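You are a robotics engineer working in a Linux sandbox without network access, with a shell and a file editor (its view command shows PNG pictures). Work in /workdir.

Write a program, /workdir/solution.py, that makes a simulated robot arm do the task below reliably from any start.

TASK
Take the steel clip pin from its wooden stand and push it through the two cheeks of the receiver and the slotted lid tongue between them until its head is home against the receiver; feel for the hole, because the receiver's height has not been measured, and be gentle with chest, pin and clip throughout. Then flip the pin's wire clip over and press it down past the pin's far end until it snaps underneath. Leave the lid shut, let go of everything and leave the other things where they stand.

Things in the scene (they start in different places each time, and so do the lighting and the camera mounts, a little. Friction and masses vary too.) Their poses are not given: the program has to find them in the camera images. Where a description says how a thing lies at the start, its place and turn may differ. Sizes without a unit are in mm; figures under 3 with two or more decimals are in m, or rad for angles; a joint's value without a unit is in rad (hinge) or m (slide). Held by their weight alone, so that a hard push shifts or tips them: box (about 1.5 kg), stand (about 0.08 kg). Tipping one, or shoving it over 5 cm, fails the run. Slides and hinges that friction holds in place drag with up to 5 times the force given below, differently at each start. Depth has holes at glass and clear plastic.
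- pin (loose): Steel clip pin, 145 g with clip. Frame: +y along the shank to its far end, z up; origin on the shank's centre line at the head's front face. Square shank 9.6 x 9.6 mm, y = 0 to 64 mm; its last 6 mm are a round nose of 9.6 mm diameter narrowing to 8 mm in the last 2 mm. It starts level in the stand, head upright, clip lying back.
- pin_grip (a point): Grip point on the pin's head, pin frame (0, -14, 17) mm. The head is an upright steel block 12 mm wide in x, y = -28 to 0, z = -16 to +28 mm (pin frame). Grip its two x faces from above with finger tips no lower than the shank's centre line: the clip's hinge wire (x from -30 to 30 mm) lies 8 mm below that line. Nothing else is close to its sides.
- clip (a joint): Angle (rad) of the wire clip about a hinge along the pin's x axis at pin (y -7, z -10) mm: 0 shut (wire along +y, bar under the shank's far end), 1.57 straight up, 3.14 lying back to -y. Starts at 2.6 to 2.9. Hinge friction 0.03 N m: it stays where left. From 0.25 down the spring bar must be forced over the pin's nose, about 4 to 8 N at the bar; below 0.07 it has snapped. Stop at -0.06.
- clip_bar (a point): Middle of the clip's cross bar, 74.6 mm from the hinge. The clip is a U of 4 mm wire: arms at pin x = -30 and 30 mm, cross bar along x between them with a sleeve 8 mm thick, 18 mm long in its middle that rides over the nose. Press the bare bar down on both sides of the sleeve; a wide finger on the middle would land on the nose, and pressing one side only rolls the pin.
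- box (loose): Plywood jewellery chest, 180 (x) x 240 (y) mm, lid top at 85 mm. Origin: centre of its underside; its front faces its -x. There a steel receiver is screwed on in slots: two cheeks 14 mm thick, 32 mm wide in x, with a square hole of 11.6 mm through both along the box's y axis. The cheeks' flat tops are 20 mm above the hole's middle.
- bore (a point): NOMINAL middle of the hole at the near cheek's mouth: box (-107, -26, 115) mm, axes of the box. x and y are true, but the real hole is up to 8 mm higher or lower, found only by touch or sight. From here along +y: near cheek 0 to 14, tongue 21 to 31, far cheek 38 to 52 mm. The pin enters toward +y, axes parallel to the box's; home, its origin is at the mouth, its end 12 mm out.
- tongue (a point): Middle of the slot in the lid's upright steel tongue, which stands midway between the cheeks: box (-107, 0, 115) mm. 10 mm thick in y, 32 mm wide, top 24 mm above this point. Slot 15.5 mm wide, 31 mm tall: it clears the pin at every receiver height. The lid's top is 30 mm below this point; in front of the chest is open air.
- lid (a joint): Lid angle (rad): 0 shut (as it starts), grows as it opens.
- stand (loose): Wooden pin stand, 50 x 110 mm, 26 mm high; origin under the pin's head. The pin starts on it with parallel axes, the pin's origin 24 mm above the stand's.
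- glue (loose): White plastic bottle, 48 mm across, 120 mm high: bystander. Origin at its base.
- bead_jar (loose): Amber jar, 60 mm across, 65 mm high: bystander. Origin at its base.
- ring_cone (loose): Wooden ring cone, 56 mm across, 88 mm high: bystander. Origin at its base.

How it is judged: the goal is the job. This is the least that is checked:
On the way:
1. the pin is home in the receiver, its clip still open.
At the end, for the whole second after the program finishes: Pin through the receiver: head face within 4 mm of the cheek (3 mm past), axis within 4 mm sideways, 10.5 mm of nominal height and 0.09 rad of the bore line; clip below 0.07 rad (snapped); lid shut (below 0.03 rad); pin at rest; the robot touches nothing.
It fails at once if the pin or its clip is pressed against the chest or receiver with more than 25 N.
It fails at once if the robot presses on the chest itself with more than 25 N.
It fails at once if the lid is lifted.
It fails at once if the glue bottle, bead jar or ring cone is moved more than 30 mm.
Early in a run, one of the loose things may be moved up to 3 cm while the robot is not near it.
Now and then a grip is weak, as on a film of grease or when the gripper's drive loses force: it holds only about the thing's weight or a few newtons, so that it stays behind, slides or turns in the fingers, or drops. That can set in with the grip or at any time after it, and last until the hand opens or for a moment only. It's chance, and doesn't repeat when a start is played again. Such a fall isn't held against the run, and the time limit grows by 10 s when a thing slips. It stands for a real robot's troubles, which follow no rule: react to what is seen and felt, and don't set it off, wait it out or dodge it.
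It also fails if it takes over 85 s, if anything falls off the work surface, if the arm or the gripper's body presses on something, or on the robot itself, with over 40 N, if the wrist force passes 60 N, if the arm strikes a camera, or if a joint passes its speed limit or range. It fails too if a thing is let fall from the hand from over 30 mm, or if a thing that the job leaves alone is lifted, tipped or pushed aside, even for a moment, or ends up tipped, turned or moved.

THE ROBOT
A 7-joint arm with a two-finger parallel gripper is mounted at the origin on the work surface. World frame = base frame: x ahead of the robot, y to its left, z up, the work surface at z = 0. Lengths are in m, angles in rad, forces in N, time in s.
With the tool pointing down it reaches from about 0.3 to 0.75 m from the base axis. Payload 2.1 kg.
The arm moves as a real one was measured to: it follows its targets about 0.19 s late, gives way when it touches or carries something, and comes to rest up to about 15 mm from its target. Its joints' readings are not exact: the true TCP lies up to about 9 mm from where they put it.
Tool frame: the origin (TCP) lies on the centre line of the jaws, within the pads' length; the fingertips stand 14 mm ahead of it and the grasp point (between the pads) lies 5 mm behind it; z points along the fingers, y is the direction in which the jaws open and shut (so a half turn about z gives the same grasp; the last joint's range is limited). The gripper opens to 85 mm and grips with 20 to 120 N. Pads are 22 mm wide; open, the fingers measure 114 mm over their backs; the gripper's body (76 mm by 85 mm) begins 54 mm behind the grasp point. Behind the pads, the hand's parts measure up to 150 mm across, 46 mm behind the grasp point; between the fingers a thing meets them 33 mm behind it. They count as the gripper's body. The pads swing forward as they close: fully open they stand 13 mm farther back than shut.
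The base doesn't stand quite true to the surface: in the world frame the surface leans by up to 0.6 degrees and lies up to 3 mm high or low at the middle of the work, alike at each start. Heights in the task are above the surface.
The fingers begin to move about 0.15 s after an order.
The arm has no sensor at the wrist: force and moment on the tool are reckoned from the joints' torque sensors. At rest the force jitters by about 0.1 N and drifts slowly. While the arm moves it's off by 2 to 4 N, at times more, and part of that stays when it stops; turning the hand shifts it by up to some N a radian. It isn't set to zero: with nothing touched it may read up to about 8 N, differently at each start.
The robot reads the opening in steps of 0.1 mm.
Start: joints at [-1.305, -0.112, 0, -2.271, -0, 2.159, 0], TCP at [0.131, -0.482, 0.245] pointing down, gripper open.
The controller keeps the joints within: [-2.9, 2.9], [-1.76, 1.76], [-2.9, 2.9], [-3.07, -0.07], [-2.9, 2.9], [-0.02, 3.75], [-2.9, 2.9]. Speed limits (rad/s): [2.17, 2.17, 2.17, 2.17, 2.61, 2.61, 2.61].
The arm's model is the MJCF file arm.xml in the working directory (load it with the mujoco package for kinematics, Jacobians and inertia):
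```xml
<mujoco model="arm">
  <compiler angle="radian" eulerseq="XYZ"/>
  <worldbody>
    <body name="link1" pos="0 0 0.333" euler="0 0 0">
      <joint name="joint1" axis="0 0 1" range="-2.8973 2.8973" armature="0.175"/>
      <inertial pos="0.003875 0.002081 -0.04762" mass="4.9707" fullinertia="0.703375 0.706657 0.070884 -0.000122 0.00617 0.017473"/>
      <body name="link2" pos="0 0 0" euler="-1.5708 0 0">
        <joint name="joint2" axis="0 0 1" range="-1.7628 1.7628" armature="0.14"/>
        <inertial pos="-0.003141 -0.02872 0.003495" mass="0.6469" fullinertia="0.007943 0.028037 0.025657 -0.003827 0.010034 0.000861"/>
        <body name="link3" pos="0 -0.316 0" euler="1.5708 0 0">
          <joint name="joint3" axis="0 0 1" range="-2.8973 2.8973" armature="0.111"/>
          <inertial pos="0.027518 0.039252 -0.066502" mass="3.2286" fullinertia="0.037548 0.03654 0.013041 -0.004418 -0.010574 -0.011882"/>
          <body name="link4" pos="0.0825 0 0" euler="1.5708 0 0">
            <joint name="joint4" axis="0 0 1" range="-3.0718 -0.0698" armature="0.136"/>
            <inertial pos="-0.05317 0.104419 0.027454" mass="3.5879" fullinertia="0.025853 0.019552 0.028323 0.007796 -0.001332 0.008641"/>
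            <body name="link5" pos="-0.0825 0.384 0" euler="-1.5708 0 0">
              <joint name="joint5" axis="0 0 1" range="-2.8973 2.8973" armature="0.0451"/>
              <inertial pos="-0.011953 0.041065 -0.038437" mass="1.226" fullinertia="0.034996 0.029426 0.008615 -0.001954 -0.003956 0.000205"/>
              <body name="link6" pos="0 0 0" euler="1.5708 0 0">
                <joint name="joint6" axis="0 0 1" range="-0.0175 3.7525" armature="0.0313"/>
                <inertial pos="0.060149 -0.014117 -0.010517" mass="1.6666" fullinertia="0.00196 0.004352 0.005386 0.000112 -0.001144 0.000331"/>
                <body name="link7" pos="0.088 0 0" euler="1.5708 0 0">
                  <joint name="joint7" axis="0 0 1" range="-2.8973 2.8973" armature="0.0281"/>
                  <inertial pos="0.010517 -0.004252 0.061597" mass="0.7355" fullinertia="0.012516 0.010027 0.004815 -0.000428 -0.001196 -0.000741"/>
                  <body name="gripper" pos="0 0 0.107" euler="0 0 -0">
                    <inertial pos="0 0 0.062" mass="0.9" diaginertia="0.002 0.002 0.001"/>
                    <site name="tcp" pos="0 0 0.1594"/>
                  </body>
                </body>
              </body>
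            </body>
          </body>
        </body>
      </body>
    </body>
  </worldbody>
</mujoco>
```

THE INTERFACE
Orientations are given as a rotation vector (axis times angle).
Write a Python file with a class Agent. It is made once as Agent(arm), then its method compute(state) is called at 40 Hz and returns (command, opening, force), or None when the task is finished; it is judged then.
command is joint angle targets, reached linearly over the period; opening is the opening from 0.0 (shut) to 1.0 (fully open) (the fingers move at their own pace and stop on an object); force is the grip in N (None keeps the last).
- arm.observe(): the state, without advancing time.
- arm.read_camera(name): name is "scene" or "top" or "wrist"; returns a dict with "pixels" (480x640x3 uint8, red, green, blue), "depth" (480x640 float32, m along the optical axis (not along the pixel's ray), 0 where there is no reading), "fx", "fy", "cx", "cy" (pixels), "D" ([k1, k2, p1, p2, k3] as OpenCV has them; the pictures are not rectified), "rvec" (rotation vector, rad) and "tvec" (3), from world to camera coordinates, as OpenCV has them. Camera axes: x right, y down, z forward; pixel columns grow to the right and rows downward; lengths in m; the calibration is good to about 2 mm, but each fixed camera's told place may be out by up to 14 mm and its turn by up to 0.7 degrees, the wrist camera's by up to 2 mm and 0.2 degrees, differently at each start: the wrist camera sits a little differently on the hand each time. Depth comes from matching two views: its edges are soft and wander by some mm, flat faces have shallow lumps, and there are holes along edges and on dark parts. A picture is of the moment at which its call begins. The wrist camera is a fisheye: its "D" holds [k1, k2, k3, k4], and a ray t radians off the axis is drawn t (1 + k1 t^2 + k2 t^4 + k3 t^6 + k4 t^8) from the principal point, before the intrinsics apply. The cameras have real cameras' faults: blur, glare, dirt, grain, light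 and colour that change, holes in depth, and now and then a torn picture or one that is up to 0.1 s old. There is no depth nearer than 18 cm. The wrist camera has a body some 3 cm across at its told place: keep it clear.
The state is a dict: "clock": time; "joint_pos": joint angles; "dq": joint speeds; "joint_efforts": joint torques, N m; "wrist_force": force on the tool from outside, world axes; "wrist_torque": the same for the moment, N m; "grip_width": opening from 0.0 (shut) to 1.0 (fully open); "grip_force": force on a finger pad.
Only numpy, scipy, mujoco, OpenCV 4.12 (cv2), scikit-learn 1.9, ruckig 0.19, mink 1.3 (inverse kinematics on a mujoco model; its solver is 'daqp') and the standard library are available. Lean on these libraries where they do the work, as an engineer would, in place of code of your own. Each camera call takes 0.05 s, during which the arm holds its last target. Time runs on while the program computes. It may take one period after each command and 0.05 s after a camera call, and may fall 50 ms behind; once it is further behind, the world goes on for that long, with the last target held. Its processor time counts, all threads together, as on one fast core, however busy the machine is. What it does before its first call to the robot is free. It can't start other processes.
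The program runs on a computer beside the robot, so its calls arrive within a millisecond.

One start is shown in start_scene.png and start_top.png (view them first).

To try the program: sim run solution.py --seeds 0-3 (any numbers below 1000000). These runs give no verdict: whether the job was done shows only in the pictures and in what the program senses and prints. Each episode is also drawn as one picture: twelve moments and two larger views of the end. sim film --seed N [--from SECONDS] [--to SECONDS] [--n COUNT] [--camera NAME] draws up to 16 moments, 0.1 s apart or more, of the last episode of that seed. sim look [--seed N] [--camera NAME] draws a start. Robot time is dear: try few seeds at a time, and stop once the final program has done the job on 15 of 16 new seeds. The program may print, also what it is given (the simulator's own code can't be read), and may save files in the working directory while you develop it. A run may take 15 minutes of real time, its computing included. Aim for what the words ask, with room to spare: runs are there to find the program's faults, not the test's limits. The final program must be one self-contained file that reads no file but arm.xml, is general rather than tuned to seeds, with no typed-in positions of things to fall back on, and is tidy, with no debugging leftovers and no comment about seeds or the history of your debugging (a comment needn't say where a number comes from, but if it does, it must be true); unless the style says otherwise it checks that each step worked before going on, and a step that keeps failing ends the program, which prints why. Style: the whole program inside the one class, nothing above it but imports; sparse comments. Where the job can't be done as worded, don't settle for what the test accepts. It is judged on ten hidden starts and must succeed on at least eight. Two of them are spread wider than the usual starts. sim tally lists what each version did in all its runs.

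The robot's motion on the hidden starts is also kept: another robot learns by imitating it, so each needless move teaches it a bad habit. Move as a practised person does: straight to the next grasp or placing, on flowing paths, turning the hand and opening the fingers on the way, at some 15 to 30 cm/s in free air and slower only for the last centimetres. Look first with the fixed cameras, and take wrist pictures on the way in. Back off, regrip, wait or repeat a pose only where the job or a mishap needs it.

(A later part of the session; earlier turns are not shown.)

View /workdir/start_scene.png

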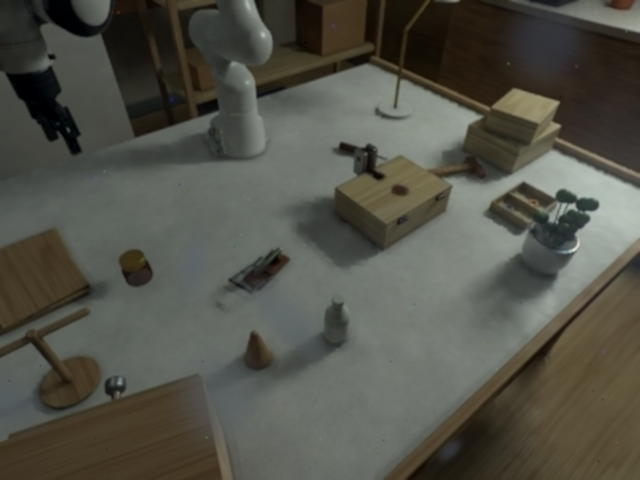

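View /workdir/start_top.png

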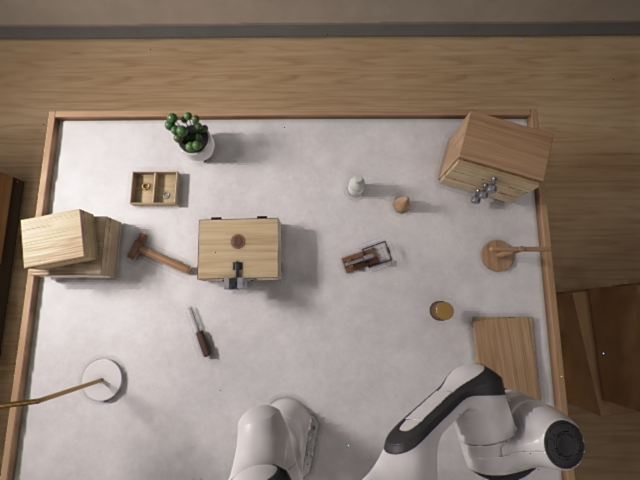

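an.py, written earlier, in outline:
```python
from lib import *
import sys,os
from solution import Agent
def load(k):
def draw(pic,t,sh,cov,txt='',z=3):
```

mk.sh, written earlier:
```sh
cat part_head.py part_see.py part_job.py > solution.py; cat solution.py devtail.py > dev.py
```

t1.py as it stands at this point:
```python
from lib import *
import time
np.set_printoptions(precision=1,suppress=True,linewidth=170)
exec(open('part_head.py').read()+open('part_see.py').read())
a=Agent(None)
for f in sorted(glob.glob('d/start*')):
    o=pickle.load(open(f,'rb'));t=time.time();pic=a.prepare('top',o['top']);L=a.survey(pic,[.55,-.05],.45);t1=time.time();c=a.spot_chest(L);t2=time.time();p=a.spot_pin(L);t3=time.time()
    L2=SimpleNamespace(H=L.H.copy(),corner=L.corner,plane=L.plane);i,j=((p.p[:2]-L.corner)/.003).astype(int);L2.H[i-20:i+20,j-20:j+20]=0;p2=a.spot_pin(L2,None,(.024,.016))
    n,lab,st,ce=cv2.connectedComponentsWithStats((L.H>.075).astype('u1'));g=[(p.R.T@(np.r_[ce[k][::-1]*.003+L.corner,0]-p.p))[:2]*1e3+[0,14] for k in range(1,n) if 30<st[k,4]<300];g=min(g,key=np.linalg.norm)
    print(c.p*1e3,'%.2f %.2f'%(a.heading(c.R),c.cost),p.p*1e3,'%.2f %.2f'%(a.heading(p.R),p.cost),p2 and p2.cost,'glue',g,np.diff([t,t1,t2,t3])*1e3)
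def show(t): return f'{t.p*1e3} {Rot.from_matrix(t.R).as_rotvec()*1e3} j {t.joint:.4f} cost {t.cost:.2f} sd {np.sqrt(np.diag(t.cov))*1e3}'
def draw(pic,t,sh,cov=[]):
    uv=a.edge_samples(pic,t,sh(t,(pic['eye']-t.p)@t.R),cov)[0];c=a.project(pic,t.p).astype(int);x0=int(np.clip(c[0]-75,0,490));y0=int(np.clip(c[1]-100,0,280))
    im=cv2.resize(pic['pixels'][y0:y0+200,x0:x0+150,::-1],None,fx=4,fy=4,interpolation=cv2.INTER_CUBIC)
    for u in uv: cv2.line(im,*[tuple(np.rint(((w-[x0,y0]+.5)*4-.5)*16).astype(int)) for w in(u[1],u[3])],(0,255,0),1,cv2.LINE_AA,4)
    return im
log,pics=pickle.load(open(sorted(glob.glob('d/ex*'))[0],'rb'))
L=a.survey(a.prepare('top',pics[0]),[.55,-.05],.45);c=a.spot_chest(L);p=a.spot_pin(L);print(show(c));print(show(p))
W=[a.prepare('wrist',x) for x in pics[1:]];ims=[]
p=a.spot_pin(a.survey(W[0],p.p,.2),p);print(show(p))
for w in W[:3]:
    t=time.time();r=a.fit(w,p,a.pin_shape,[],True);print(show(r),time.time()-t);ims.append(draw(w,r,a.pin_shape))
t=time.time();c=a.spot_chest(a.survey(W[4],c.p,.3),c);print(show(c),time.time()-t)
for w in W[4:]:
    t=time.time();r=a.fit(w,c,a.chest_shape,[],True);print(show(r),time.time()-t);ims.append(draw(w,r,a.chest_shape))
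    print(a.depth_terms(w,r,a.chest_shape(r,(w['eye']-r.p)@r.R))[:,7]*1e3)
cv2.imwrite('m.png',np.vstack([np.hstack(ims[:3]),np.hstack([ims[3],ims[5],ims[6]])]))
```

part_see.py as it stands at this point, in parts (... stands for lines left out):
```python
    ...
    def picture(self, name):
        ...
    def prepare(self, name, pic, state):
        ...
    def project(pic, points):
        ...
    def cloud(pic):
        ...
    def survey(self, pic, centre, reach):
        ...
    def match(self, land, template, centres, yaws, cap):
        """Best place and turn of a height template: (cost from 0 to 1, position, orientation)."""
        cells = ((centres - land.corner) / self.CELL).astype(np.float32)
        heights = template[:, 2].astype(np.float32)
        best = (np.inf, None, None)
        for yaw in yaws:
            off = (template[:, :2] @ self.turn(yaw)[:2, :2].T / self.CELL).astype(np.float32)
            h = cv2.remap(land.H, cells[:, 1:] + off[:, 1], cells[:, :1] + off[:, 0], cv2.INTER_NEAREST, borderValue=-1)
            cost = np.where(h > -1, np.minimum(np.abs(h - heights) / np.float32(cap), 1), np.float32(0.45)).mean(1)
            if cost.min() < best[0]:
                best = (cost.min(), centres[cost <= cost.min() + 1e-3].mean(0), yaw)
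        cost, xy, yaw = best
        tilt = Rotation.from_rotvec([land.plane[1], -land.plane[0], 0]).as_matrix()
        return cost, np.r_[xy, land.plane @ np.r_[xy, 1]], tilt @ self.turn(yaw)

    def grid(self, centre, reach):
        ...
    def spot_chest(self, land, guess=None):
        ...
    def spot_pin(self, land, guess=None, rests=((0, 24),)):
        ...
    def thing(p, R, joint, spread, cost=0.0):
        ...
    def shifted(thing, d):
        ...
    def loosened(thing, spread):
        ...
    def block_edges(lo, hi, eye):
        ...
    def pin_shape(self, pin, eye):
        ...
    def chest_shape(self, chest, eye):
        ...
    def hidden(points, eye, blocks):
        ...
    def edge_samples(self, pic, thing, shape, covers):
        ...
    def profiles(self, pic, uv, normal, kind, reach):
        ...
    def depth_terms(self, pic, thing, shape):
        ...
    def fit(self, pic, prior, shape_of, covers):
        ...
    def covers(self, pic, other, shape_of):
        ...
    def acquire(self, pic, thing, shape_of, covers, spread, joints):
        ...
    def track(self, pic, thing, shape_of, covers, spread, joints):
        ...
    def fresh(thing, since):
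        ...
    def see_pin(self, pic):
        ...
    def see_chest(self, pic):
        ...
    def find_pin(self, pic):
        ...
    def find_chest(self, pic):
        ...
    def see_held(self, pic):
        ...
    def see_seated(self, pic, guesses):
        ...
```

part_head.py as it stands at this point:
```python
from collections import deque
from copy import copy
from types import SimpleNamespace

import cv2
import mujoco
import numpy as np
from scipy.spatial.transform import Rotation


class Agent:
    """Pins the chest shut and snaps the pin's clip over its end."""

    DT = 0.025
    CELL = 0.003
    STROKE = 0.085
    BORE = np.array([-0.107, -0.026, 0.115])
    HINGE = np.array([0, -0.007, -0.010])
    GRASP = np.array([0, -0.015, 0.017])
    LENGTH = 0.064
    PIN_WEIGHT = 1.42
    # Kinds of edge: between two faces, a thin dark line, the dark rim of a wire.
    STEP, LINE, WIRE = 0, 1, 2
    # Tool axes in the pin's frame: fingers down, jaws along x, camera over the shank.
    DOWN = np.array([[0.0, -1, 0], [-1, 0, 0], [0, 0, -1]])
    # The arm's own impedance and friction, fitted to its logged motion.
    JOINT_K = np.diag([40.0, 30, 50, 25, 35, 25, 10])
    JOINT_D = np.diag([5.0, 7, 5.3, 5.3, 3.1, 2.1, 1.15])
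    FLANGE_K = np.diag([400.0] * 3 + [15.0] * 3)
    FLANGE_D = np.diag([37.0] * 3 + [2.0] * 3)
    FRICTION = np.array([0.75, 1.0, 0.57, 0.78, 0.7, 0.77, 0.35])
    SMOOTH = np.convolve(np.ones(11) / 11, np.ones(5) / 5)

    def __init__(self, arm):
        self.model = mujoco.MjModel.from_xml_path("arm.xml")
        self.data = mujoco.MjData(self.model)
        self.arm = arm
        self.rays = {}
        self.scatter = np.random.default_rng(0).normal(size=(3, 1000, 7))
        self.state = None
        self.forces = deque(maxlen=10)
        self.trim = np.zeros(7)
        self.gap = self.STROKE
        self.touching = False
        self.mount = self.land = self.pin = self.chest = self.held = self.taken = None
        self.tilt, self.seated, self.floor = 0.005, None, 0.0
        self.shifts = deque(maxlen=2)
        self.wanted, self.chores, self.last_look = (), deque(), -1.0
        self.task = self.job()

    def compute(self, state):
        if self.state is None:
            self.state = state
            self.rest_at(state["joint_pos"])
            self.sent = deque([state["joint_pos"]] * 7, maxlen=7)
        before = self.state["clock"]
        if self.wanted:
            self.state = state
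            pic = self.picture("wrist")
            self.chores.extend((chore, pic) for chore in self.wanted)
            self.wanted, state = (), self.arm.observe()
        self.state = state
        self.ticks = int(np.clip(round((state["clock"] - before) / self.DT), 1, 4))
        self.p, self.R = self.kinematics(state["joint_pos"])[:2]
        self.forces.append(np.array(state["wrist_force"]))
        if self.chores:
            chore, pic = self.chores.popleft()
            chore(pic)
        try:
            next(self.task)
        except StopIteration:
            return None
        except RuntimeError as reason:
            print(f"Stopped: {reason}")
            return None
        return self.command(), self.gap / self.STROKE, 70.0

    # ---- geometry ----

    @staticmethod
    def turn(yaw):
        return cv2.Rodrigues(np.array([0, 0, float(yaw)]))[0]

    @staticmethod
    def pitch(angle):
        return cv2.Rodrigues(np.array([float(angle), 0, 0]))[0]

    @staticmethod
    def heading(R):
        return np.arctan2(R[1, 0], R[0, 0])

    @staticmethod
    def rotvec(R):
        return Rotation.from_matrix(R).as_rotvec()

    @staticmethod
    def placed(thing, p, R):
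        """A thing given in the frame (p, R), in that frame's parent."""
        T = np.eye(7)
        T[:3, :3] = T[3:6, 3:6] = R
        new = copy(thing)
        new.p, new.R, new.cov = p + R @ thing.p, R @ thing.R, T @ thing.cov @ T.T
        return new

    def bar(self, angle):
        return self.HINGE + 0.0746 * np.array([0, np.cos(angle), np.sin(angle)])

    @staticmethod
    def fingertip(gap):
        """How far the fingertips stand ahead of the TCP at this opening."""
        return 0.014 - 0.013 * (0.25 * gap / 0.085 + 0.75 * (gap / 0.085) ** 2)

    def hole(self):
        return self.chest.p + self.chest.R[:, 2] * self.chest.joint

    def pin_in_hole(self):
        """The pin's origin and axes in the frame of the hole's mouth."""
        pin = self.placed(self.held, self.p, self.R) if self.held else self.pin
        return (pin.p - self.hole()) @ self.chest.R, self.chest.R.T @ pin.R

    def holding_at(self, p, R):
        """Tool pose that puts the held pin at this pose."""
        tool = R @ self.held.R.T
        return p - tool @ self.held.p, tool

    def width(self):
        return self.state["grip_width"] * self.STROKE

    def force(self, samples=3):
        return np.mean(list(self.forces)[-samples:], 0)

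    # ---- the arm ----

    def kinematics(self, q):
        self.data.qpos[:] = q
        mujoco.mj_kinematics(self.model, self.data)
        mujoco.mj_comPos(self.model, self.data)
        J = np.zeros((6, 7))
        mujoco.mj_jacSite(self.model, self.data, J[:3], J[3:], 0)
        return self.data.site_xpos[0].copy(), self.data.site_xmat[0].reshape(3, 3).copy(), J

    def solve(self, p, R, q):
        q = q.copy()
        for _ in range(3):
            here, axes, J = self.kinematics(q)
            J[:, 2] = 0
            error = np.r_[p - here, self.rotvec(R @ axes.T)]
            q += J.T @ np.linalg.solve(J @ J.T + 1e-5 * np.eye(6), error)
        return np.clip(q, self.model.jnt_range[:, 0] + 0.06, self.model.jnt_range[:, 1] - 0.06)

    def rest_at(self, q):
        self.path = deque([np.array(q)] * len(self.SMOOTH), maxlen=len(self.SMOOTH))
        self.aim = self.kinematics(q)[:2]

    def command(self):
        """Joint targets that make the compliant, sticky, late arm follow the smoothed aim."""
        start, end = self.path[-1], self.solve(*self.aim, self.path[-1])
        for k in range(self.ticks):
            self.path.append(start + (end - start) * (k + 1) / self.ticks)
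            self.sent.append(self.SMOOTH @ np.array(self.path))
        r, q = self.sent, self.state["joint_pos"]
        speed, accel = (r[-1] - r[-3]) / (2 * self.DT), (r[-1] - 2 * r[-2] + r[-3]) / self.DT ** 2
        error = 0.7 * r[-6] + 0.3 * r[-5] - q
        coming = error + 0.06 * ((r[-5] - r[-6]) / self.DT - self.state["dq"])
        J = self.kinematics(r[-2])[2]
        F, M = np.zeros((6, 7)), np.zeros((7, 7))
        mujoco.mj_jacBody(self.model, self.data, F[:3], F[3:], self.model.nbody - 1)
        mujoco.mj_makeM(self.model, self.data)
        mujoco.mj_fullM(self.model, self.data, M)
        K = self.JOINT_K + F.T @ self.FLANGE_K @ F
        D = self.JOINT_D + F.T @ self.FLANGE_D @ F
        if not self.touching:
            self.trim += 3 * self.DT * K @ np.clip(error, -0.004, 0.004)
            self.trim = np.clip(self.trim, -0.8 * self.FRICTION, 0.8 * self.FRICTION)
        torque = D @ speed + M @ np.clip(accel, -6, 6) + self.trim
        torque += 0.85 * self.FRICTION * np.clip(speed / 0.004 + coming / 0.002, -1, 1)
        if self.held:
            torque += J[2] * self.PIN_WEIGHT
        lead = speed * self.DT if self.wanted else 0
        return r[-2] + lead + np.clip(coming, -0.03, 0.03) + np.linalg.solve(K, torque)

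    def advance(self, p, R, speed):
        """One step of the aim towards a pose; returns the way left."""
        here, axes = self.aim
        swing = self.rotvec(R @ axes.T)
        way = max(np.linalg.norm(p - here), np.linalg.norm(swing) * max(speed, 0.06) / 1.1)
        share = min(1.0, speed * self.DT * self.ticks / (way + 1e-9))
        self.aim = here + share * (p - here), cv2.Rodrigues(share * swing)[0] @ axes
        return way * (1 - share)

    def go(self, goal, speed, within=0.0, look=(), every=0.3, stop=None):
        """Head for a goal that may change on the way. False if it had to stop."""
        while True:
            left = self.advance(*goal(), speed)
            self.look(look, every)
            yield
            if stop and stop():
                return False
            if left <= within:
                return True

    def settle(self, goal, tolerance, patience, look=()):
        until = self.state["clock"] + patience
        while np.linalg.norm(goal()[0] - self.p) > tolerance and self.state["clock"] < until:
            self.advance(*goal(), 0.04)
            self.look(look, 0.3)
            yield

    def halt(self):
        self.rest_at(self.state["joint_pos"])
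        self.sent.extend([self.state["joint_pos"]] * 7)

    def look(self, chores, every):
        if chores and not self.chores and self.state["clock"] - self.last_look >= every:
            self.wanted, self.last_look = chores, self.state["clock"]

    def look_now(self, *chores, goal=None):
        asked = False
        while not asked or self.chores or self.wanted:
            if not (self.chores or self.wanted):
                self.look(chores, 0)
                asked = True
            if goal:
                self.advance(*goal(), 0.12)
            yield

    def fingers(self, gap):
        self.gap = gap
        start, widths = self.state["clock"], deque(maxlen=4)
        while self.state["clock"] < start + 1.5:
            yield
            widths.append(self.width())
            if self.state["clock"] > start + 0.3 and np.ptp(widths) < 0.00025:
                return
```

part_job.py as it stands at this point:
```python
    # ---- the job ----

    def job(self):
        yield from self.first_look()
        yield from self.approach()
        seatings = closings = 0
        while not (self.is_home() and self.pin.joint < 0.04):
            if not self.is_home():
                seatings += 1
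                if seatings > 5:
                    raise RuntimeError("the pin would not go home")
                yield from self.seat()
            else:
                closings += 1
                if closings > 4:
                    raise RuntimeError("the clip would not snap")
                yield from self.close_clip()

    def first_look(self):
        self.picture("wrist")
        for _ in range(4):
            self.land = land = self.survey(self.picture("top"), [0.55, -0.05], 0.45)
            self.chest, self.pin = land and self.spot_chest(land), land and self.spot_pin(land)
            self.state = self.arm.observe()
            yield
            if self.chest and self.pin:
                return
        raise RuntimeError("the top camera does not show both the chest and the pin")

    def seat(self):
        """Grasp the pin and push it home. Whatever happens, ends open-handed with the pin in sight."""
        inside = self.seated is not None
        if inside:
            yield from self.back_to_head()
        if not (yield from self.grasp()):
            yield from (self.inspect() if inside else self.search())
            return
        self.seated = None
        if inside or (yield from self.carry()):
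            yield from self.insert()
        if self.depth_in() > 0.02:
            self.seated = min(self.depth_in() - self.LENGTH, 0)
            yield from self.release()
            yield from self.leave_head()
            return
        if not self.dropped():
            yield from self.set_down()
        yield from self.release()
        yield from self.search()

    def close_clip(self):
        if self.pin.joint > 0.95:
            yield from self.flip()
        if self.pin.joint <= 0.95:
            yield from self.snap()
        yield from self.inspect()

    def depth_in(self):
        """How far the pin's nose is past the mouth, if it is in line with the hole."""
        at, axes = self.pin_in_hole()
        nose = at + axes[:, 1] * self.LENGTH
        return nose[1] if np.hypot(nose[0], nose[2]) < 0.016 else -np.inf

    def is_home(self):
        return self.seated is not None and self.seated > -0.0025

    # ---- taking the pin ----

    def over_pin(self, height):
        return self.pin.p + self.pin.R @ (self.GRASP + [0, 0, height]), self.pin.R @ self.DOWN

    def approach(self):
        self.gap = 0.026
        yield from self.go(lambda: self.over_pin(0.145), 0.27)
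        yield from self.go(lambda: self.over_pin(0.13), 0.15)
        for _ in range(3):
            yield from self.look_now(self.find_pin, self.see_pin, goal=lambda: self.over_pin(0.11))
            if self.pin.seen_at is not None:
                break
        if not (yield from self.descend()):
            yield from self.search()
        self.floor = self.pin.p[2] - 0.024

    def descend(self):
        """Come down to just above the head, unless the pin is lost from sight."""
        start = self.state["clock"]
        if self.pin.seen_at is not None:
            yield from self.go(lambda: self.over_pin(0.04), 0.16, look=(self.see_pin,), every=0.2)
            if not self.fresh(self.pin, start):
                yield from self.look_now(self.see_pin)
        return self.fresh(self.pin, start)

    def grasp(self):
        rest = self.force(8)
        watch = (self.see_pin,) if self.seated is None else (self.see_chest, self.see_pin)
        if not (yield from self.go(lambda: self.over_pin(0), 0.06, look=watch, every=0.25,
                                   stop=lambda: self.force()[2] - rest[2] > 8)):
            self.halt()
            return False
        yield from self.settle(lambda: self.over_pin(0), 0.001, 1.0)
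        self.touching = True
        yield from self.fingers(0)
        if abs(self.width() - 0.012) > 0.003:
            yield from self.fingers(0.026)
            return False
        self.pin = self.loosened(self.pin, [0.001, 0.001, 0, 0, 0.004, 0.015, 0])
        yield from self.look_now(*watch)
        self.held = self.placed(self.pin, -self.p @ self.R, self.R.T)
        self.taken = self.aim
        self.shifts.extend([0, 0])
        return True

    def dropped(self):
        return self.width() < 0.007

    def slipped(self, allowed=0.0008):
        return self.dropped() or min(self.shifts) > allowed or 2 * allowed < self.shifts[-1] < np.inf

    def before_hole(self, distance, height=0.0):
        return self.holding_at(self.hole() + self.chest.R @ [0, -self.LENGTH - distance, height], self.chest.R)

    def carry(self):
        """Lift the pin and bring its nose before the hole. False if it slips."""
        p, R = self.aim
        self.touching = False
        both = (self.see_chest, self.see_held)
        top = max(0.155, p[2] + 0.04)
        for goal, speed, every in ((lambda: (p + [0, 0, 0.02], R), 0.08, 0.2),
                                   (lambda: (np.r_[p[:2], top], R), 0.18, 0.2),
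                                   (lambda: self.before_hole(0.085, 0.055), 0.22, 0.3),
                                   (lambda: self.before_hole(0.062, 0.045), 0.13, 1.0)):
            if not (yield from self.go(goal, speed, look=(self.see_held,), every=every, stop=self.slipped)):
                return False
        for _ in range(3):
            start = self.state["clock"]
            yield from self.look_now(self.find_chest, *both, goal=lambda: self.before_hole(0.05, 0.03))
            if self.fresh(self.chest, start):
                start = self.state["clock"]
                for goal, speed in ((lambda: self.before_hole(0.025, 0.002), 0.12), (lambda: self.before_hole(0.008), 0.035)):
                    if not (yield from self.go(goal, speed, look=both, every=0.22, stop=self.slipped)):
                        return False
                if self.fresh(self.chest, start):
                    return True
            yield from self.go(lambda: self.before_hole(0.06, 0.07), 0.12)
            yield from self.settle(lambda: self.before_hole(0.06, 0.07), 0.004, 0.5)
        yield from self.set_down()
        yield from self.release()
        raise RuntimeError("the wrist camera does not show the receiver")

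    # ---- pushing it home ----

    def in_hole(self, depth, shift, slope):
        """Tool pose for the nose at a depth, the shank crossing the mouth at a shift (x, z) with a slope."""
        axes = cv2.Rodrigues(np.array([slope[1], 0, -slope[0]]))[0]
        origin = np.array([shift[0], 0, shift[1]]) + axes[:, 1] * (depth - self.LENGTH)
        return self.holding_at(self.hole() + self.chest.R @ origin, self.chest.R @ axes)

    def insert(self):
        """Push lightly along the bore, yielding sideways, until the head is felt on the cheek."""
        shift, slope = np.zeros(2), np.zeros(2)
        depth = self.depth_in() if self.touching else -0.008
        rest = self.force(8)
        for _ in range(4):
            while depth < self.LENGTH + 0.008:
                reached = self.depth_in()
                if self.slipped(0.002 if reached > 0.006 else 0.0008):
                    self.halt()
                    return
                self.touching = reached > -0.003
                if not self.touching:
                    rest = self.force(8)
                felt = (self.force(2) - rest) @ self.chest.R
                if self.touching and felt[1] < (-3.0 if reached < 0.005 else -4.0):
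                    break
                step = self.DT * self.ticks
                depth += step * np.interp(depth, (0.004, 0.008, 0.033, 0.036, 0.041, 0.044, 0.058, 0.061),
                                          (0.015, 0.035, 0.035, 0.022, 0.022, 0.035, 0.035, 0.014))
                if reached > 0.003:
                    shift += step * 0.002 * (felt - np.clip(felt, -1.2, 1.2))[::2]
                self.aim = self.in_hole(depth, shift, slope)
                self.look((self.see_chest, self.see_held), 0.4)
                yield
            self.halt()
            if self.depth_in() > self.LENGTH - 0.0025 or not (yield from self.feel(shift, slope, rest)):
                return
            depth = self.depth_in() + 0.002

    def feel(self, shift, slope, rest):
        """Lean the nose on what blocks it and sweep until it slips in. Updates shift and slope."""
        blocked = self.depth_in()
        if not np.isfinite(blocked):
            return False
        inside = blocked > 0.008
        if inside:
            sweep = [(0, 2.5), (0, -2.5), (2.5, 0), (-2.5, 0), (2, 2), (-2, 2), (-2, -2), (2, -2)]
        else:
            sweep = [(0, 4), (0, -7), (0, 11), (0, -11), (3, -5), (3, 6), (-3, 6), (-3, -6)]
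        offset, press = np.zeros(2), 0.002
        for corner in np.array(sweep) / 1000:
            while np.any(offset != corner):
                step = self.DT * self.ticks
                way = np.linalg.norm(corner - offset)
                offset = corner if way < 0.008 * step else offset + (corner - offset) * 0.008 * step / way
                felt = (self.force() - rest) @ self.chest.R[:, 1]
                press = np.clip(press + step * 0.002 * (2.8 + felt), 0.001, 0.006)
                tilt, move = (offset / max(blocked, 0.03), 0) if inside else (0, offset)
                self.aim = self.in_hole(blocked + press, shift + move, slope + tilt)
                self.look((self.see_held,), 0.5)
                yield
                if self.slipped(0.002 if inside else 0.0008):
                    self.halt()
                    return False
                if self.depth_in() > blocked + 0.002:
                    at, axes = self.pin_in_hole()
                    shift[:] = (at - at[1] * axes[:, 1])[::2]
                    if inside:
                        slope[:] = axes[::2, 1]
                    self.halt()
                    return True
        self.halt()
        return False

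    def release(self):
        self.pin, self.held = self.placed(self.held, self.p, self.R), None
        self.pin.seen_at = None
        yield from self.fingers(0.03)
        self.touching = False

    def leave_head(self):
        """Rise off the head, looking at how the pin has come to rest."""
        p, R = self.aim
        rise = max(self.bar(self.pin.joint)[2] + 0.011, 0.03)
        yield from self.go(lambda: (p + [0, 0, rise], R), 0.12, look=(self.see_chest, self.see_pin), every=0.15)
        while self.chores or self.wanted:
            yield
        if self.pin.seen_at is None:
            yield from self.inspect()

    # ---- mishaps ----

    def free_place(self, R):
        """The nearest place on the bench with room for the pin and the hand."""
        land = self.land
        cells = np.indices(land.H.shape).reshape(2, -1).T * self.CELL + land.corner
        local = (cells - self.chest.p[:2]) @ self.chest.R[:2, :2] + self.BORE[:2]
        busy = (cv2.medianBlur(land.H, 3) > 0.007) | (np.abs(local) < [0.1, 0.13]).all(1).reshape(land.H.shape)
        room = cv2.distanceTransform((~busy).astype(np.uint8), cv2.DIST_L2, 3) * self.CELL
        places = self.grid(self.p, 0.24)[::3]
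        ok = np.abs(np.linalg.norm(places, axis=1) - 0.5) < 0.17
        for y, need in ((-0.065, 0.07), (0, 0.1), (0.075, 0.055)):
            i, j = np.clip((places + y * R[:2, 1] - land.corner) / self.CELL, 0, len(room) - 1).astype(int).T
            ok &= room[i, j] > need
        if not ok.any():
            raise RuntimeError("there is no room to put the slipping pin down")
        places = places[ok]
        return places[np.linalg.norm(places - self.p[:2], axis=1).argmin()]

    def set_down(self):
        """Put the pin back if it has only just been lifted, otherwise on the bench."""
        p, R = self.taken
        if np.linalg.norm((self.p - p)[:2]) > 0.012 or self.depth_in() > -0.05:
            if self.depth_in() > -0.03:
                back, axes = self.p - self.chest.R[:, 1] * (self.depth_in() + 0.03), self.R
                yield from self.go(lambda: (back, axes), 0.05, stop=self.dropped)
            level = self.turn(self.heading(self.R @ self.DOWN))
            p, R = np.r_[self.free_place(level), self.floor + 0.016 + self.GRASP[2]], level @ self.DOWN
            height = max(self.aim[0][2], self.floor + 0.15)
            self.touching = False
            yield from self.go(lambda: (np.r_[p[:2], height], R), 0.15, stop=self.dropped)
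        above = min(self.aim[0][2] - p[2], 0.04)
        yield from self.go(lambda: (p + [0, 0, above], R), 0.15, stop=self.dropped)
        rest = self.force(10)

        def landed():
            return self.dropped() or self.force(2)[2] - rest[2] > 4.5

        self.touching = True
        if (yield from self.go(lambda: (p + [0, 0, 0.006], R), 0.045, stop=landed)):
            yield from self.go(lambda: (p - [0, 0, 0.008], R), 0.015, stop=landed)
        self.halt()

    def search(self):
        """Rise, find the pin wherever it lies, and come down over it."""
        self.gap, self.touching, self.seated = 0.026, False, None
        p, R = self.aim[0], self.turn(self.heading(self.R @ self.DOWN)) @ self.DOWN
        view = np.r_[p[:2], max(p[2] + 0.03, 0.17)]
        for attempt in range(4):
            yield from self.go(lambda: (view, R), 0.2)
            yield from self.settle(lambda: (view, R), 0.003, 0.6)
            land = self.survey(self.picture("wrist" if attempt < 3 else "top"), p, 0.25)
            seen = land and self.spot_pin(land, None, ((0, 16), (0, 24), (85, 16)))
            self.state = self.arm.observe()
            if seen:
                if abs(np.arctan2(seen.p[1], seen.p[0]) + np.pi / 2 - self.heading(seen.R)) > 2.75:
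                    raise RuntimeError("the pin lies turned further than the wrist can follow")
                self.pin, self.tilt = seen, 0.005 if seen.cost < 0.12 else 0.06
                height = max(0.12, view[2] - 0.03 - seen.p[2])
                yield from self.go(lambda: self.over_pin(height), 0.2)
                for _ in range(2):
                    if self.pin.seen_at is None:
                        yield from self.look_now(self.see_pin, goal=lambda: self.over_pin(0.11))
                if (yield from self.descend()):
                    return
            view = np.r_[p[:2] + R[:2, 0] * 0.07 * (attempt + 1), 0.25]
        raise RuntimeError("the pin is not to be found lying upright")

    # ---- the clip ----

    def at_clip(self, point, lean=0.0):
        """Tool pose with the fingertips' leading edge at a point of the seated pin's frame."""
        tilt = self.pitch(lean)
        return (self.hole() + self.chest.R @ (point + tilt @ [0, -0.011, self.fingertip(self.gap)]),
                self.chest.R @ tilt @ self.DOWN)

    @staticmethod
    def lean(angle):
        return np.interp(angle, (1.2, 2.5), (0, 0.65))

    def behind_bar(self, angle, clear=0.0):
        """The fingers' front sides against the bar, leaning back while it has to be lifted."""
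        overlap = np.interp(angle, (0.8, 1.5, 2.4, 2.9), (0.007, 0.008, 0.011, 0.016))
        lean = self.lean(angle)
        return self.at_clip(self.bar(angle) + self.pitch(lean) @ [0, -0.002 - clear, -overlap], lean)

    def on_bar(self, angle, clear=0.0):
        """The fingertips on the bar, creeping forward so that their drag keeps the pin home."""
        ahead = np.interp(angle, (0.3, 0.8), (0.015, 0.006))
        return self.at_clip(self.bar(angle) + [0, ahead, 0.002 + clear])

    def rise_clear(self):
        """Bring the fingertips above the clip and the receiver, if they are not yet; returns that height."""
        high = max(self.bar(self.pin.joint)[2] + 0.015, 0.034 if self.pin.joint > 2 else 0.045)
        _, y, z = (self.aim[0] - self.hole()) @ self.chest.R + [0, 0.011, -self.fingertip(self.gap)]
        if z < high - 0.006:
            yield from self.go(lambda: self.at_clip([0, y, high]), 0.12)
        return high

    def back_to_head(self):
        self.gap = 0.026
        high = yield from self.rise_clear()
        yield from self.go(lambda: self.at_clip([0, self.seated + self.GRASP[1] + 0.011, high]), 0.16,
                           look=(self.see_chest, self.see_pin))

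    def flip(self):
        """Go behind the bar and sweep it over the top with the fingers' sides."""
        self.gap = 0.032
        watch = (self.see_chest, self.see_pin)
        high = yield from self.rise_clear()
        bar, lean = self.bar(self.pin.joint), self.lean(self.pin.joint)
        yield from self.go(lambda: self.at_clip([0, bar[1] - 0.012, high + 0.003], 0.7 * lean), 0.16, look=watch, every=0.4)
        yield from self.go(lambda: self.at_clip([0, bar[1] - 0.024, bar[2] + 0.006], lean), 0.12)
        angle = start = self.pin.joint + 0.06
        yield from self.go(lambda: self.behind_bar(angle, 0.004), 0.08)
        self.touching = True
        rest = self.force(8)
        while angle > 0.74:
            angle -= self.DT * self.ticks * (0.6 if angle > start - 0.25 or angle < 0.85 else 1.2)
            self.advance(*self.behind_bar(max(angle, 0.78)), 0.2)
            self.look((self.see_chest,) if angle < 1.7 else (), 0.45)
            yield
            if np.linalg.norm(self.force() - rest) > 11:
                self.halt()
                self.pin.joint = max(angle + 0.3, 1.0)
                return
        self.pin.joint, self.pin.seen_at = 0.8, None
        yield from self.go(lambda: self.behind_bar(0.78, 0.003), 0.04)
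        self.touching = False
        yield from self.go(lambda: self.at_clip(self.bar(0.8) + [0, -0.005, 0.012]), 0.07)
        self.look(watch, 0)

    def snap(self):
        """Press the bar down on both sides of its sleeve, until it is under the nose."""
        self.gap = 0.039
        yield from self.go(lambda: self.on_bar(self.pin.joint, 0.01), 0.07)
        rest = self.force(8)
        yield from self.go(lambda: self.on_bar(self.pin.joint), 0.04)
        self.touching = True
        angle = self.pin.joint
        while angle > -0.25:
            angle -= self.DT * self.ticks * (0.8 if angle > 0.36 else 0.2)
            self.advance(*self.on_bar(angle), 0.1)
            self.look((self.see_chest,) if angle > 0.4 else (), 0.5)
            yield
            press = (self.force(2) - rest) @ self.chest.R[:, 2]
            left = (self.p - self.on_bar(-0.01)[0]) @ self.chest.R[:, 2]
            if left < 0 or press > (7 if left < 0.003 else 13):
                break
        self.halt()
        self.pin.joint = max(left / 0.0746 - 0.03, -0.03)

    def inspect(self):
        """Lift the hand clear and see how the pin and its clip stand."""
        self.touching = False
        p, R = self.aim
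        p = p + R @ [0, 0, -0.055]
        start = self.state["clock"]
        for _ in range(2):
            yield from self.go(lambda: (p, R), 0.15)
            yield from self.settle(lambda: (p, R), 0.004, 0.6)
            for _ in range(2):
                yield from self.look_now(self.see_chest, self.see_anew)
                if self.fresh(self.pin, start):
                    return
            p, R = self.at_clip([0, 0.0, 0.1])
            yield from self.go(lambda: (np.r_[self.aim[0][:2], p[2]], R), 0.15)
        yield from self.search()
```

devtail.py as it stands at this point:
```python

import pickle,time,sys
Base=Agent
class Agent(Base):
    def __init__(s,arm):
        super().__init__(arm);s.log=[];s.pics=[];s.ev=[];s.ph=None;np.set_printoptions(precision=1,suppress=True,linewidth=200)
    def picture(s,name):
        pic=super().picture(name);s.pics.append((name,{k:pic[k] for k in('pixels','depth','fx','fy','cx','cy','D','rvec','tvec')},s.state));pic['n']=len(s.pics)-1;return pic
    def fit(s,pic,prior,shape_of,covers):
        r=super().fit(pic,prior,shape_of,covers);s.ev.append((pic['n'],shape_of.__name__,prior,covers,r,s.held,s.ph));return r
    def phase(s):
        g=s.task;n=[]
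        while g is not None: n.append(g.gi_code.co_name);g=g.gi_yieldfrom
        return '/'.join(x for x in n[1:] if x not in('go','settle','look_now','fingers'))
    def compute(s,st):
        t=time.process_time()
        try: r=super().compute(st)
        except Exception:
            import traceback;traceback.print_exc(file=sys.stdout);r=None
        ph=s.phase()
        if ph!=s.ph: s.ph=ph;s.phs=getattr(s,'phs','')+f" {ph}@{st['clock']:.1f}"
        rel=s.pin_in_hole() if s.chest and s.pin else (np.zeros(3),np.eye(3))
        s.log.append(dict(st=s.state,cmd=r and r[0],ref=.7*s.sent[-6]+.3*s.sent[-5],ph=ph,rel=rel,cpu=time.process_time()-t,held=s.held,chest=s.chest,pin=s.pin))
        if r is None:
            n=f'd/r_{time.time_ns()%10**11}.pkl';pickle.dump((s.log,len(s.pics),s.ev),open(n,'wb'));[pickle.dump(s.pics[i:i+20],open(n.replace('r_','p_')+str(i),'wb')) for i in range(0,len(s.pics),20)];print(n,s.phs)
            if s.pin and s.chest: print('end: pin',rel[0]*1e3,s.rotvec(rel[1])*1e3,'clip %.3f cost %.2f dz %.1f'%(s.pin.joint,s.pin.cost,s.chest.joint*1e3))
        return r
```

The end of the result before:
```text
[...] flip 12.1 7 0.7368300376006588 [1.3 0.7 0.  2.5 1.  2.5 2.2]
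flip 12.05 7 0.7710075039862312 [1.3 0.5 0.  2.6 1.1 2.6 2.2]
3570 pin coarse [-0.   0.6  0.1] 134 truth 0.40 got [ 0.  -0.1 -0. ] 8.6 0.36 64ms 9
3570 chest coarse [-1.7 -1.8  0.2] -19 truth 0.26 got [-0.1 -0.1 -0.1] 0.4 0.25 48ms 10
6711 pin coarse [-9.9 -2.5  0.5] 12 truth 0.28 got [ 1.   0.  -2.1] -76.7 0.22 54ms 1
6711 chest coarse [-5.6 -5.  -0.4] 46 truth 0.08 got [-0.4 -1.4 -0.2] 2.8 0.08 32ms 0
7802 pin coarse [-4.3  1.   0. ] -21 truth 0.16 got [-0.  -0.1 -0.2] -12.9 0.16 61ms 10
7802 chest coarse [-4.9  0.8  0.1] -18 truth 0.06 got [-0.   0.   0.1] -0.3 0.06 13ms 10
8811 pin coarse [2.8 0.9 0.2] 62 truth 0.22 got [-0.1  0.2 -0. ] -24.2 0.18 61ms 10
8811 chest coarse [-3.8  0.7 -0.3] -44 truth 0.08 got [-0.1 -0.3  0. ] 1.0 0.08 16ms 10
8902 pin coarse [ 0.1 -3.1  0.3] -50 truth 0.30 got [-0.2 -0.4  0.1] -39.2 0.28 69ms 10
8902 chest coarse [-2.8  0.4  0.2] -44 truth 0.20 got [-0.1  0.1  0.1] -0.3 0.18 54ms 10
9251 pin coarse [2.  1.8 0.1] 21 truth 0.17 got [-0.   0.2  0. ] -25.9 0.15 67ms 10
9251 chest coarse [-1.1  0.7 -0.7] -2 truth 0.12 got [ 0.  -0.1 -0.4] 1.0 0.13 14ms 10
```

```bash
cd /workdir; python - <<'E'
s=open('part_see.py').read()
i=s.index("        best = (np.inf, None, None)");j=s.index("        tilt = Rotation.from_rotvec([land")
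s=s[:i]+'''        costs = []
        for yaw in yaws:
            off = (template[:, :2] @ self.turn(yaw)[:2, :2].T / self.CELL).astype(np.float32)
            h = cv2.remap(land.H, cells[:, 1:] + off[:, 1], cells[:, :1] + off[:, 0], cv2.INTER_NEAREST, borderValue=-1)
            costs.append(np.where(h > -1, np.minimum(np.abs(h - heights) / np.float32(cap), 1), np.float32(0.45)).mean(1))
        costs = np.array(costs)
        i, j = np.unravel_index(costs.argmin(), costs.shape)
        cost = costs[i, j]
        weight = np.maximum(cost + 0.025 - costs, 0) * np.outer(np.abs(yaws - yaws[i]) < 0.3,
                                                                np.linalg.norm(centres - centres[j], axis=1) < 0.015)
        xy, yaw = weight.sum(0) @ centres / weight.sum(), weight.sum(1) @ yaws / weight.sum()
'''+s[j:]
open('part_see.py','w').write(s)
E
sh mk.sh; OMP_NUM_THREADS=1 python b2.py | head -12| cut -c1-150
cat > kin.py <<'E'
from an import *
import itertools
def solve(p,R,q,w3):
    q=q.copy()
    for _ in range(3):
        h,A,J=a.kinematics(q);W=np.array([1,1,w3,1,1,1,1.]);e=np.r_[p-h,a.rotvec(R@A.T)];q+=W*(J.T@np.linalg.solve((J*W)@J.T+1e-5*np.eye(6),e))
    return q
for w3 in(0,1,4):
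  out=[]
  for x,y,yaw in itertools.product((.32,.4,.5,.58),(-.03,.12,.3),(-.45,0,.45)):
    a.chest=a.thing(np.array([x,y,.115]),a.turn(yaw),0,[1]*7);a.gap=.03;q=np.array([np.arctan2(y,x),.2,0,-2.4,0,2.6,1.57+np.arctan2(y,x)-yaw])
    for i in range(3): q=solve(*a.at_clip([0,0,.03]),q,0)
    Q=[q]
    for u in np.linspace(0,1,27)[1:]: q=solve(*a.at_clip([0,-.1*u,.03-.03*u],.65*u),q,w3);Q.append(q)
    Q=np.array(Q);out.append((np.abs(np.diff(Q,axis=0)).max()/.025,np.abs(Q[:,6]).max(),Q[:,5].max(),Q[:,3].min(),np.abs(Q[:,2]).max(),x,y,yaw))
  np.set_printoptions(precision=2);out=np.array(out);print(w3,np.median(out[:,0]));print(out[np.argsort(-out[:,0])[:6]],out[:,1].max(),out[:,3].min())
E
python kin.py
```

```text
3570 pin coarse [ 0.3 -0.6  0.1] 78 truth 0.40 got [-0.  -0.   0.1] 3.7 0.35 62ms 10
3570 chest coarse [-2.3 -3.6  0.2] -9 truth 0.26 got [-0.1 -0.3 -0.1] 0.6 0.22 58ms 10
6711 pin coarse [-8.9 -2.5  0.5] 13 truth 0.28 got [ 1.   0.  -2.2] -76.9 0.23 69ms 0
6711 chest coarse [-3.1 -1.6 -0.3] 3 truth 0.08 got [-0.3 -1.1 -0.1] 2.2 0.08 18ms 0
7802 pin coarse [-1.2  0.4  0. ] -1 truth 0.16 got [-0.3  0.6 -0.1] -81.2 0.18 62ms 10
7802 chest coarse [-4.6 -1.2  0.1] -1 truth 0.06 got [-0.   0.   0.1] -0.3 0.11 18ms 10
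8811 pin coarse [ 3.  -0.2  0.1] 76 truth 0.22 got [-0.1  0.2 -0. ] -33.3 0.18 72ms 10
8811 chest coarse [-2.4 -0.7 -0.3] -24 truth 0.08 got [-0.1 -0.3  0.1] 1.0 0.08 16ms 10
8902 pin coarse [ 0.6 -2.7  0.3] -5 truth 0.30 got [-0.2 -0.4 -0. ] -36.4 0.28 67ms 10
8902 chest coarse [-1.2 -3.   0.2] -13 truth 0.20 got [-0.   0.1  0.1] -0.4 0.17 56ms 10
9251 pin coarse [1.5 0.1 0.1] 34 truth 0.17 got [-0.1  0.2  0.1] -29.1 0.15 59ms 10
9251 chest coarse [-0.2 -1.4 -0.7] 1 truth 0.12 got [ 0.  -0.1 -0.4] 1.0 0.13 18ms 10
0 2.055668542723086
[[ 5.4   2.76  2.97 -3.09  0.    0.32  0.3  -0.45]
 [ 4.25  2.65  2.88 -2.87  0.    0.4   0.3  -0.45]
 [ 3.44  2.55  2.79 -2.6   0.    0.5   0.3  -0.45]
 [ 2.99  2.49  2.72 -2.38  0.    0.58  0.3  -0.45]
 [ 2.71  2.31  2.65 -2.87  0.    0.32  0.3   0.  ]
 [ 2.68  2.29  2.63 -2.92  0.    0.4   0.12 -0.45]] 2.764720367210529 -3.1763545172007928
1 1.8101669827020883
[[ 4.47  2.65  2.97 -2.87  0.6   0.4   0.3  -0.45]
 [ 3.46  2.55  2.79 -2.6   0.06  0.5   0.3  -0.45]
 [ 3.07  2.49  2.75 -2.38  0.3   0.58  0.3  -0.45]
 [ 3.    2.76  3.36 -3.29  1.    0.32  0.3  -0.45]
 [ 2.47  2.24  2.61 -2.63  0.26  0.5   0.12 -0.45]
 [ 2.39  2.2   2.6  -2.64  0.31  0.4   0.3   0.  ]] 2.764720367210529 -3.2869027419015704
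4 1.884299881466176
[[ 3.99  2.65  3.3  -2.97  1.2   0.4   0.3  -0.45]
 [ 3.46  2.55  2.79 -2.6   0.09  0.5   0.3  -0.45]
 [ 3.11  2.76  3.36 -3.29  1.06  0.32  0.3  -0.45]
 [ 3.1   2.49  2.78 -2.39  0.51  0.58  0.3  -0.45]
 [ 2.51  1.92  2.52 -2.79  1.18  0.4  -0.03 -0.45]
 [ 2.45  2.24  2.61 -2.63  0.41  0.5   0.12 -0.45]] 2.764720367210529 -3.2942467170719305
```

```bash
cd /workdir; python - <<'E'
def rep(a,b):
    global s
    assert a in s,a
    s=s.replace(a,b)
s=open('part_head.py').read()
rep('''            J[:, 2] = 0
            error = np.r_[p - here, self.rotvec(R @ axes.T)]
            q += J.T @ np.linalg.solve(J @ J.T + 1e-5 * np.eye(6), error)
''','''            q += self.joint_step(J, np.r_[p - here, self.rotvec(R @ axes.T)])
''')
rep('''    def solve(self''','''    @staticmethod
    def joint_step(J, move):
        """Damped least squares, with the elbow's swivel held still."""
        J = J * [1, 1, 0, 1, 1, 1, 1]
        return J.T @ np.linalg.solve(J @ J.T + 1e-5 * np.eye(6), move)

    def solve(self''')
rep('''        for k in range(self.ticks):
            self.path.append(start + (end - start) * (k + 1) / self.ticks)
''','''        step = (end - start) / max(self.ticks, np.abs(end - start).max() / (1.6 * self.DT))
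        for _ in range(self.ticks):
            self.path.append(self.path[-1] + step)
''')
rep('''        way = max(np.linalg.norm(p - here), np.linalg.norm(swing) * max(speed, 0.06) / 1.1)
''','''        joints = self.joint_step(self.kinematics(self.path[-1])[2], np.r_[p - here, swing])
        way = max(np.linalg.norm(p - here), np.abs(joints).max() * max(speed, 0.06) / 1.3)
''')
open('part_head.py','w').write(s)
s=open('part_job.py').read()
rep("np.interp(angle, (1.2, 2.5), (0, 0.65))","np.interp(angle, (1.5, 2.9), (0, 0.55))")
rep('''            angle -= self.DT * self.ticks * (0.6 if angle > start - 0.25 or angle < 0.85 else 1.2)
            self.advance(*self.behind_bar(max(angle, 0.78)), 0.2)
''','''            if self.advance(*self.behind_bar(max(angle, 0.78)), 0.2) < 0.002:
                angle -= self.DT * self.ticks * (0.6 if angle > start - 0.25 or angle < 0.85 else 1.2)
''')
open('part_job.py','w').write(s)
s=open('devtail.py').read()
rep("held=s.held,chest=s.chest,pin=s.pin)","held=s.held,chest=s.chest,pin=copy(s.pin),shifts=list(s.shifts),grip=s.state['grip_force'])")
rep("'clip %.3f cost %.2f dz %.1f'%(s.pin.joint,s.pin.cost,s.chest.joint*1e3))","'clip %.3f cost %.2f dz %.1f'%(s.pin.joint,s.pin.cost,s.chest.joint*1e3),'| at home',[l['rel'][0]*1e3 for l in s.log if 'insert' in l['ph']][-1:],'maxshift %.1f'%(1e3*max(max(l['shifts']+[0]) for l in s.log)))")
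open('devtail.py','w').write(s)
E
sh mk.sh; mkdir old; mv d/r_* old/; sim run dev.py --seeds 6-9
```

```text
seed 6: ran (20.78 s, 0.23 s of it while the program computed)
  peaks (forces smoothed over 0.04 s; joint_speed as a share of its limit): {'wrist_N': 5.42, 'joint_speed': 0.53}
  printed:
    d/r_18669748629.pkl  first_look@0.0 approach@0.2 approach/descend@2.1 seat/grasp@2.5 seat/carry@4.0 seat/insert@7.2 seat/release@10.7 seat/leave_head@11.1 close_clip/flip@11.3 close_clip/snap@15.3 close_clip/inspect@18.5 @19.3
    end: pin [-0.3  0.2  0.1] [44.9 -1.4  4.8] clip -0.065 cost 0.05 dz 7.8 | at home [array([ 0.2,  0.3, -0.2])] maxshift 0.2
seed 7: ran (20.12 s, 0.15 s of it while the program computed)
  peaks (forces smoothed over 0.04 s; joint_speed as a share of its limit): {'wrist_N': 4.93, 'joint_speed': 0.52}
  printed:
    d/r_22057736000.pkl  first_look@0.0 approach@0.2 approach/descend@1.9 seat/grasp@2.3 seat/carry@3.7 seat/insert@6.9 seat/release@10.3 seat/leave_head@10.7 close_clip/flip@10.9 close_clip/snap@14.7 close_clip/inspect@17.9 @18.7
    end: pin [-0.1 -0.1 -0.4] [19.1  0.   2.5] clip -0.071 cost 0.03 dz -4.2 | at home [array([-0.2,  0.2, -0.7])] maxshift 0.1
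seed 8: ran (20.47 s, 0.09 s of it while the program computed)
  peaks (forces smoothed over 0.04 s; joint_speed as a share of its limit): {'wrist_N': 4.83, 'joint_speed': 0.47}
  printed:
    d/r_24086969315.pkl  first_look@0.0 approach@0.1 approach/descend@2.4 seat/grasp@2.9 seat/carry@4.3 seat/insert@7.4 seat/release@10.8 seat/leave_head@11.2 close_clip/flip@11.5 close_clip/snap@15.1 close_clip/inspect@18.3 @19.1
    end: pin [ 0.2 -0.1 -0.6] [26.   0.3 -1.5] clip -0.068 cost 0.05 dz 5.9 | at home [array([ 0.2,  0.2, -0.2])] maxshift 0.2
seed 9: ran (26.39 s, 0.19 s of it while the program computed)
  peaks (forces smoothed over 0.04 s; joint_speed as a share of its limit): {'wrist_N': 7.51, 'joint_speed': 0.49}
  printed:
    d/r_51213576489.pkl  first_look@0.0 approach@0.2 approach/descend@2.4 seat/grasp@2.9 seat/carry@4.3 seat/insert@8.0 seat/insert/feel@9.0 seat/insert@12.9 seat/insert/feel@15.2 seat/insert@15.9 seat/release@16.5 seat/leave_head@16.9 close_clip/flip@17.2 close_clip/snap@20.9 close_clip/inspect@24.2 @24.9
    end: pin [-0.1  0.2 -0.4] [38.   0.7  3.6] clip -0.059 cost 0.13 dz 3.0 | at home [array([-0.6,  0.4,  4.4])] maxshift inf
seed 6 drawn, picture: /workdir/pics/film_28_6.png
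seed 7 drawn, picture: /workdir/pics/film_28_7.png
seed 8 drawn, picture: /workdir/pics/film_28_8.png
seed 9 drawn, picture: /workdir/pics/film_28_9.png
4 run
```

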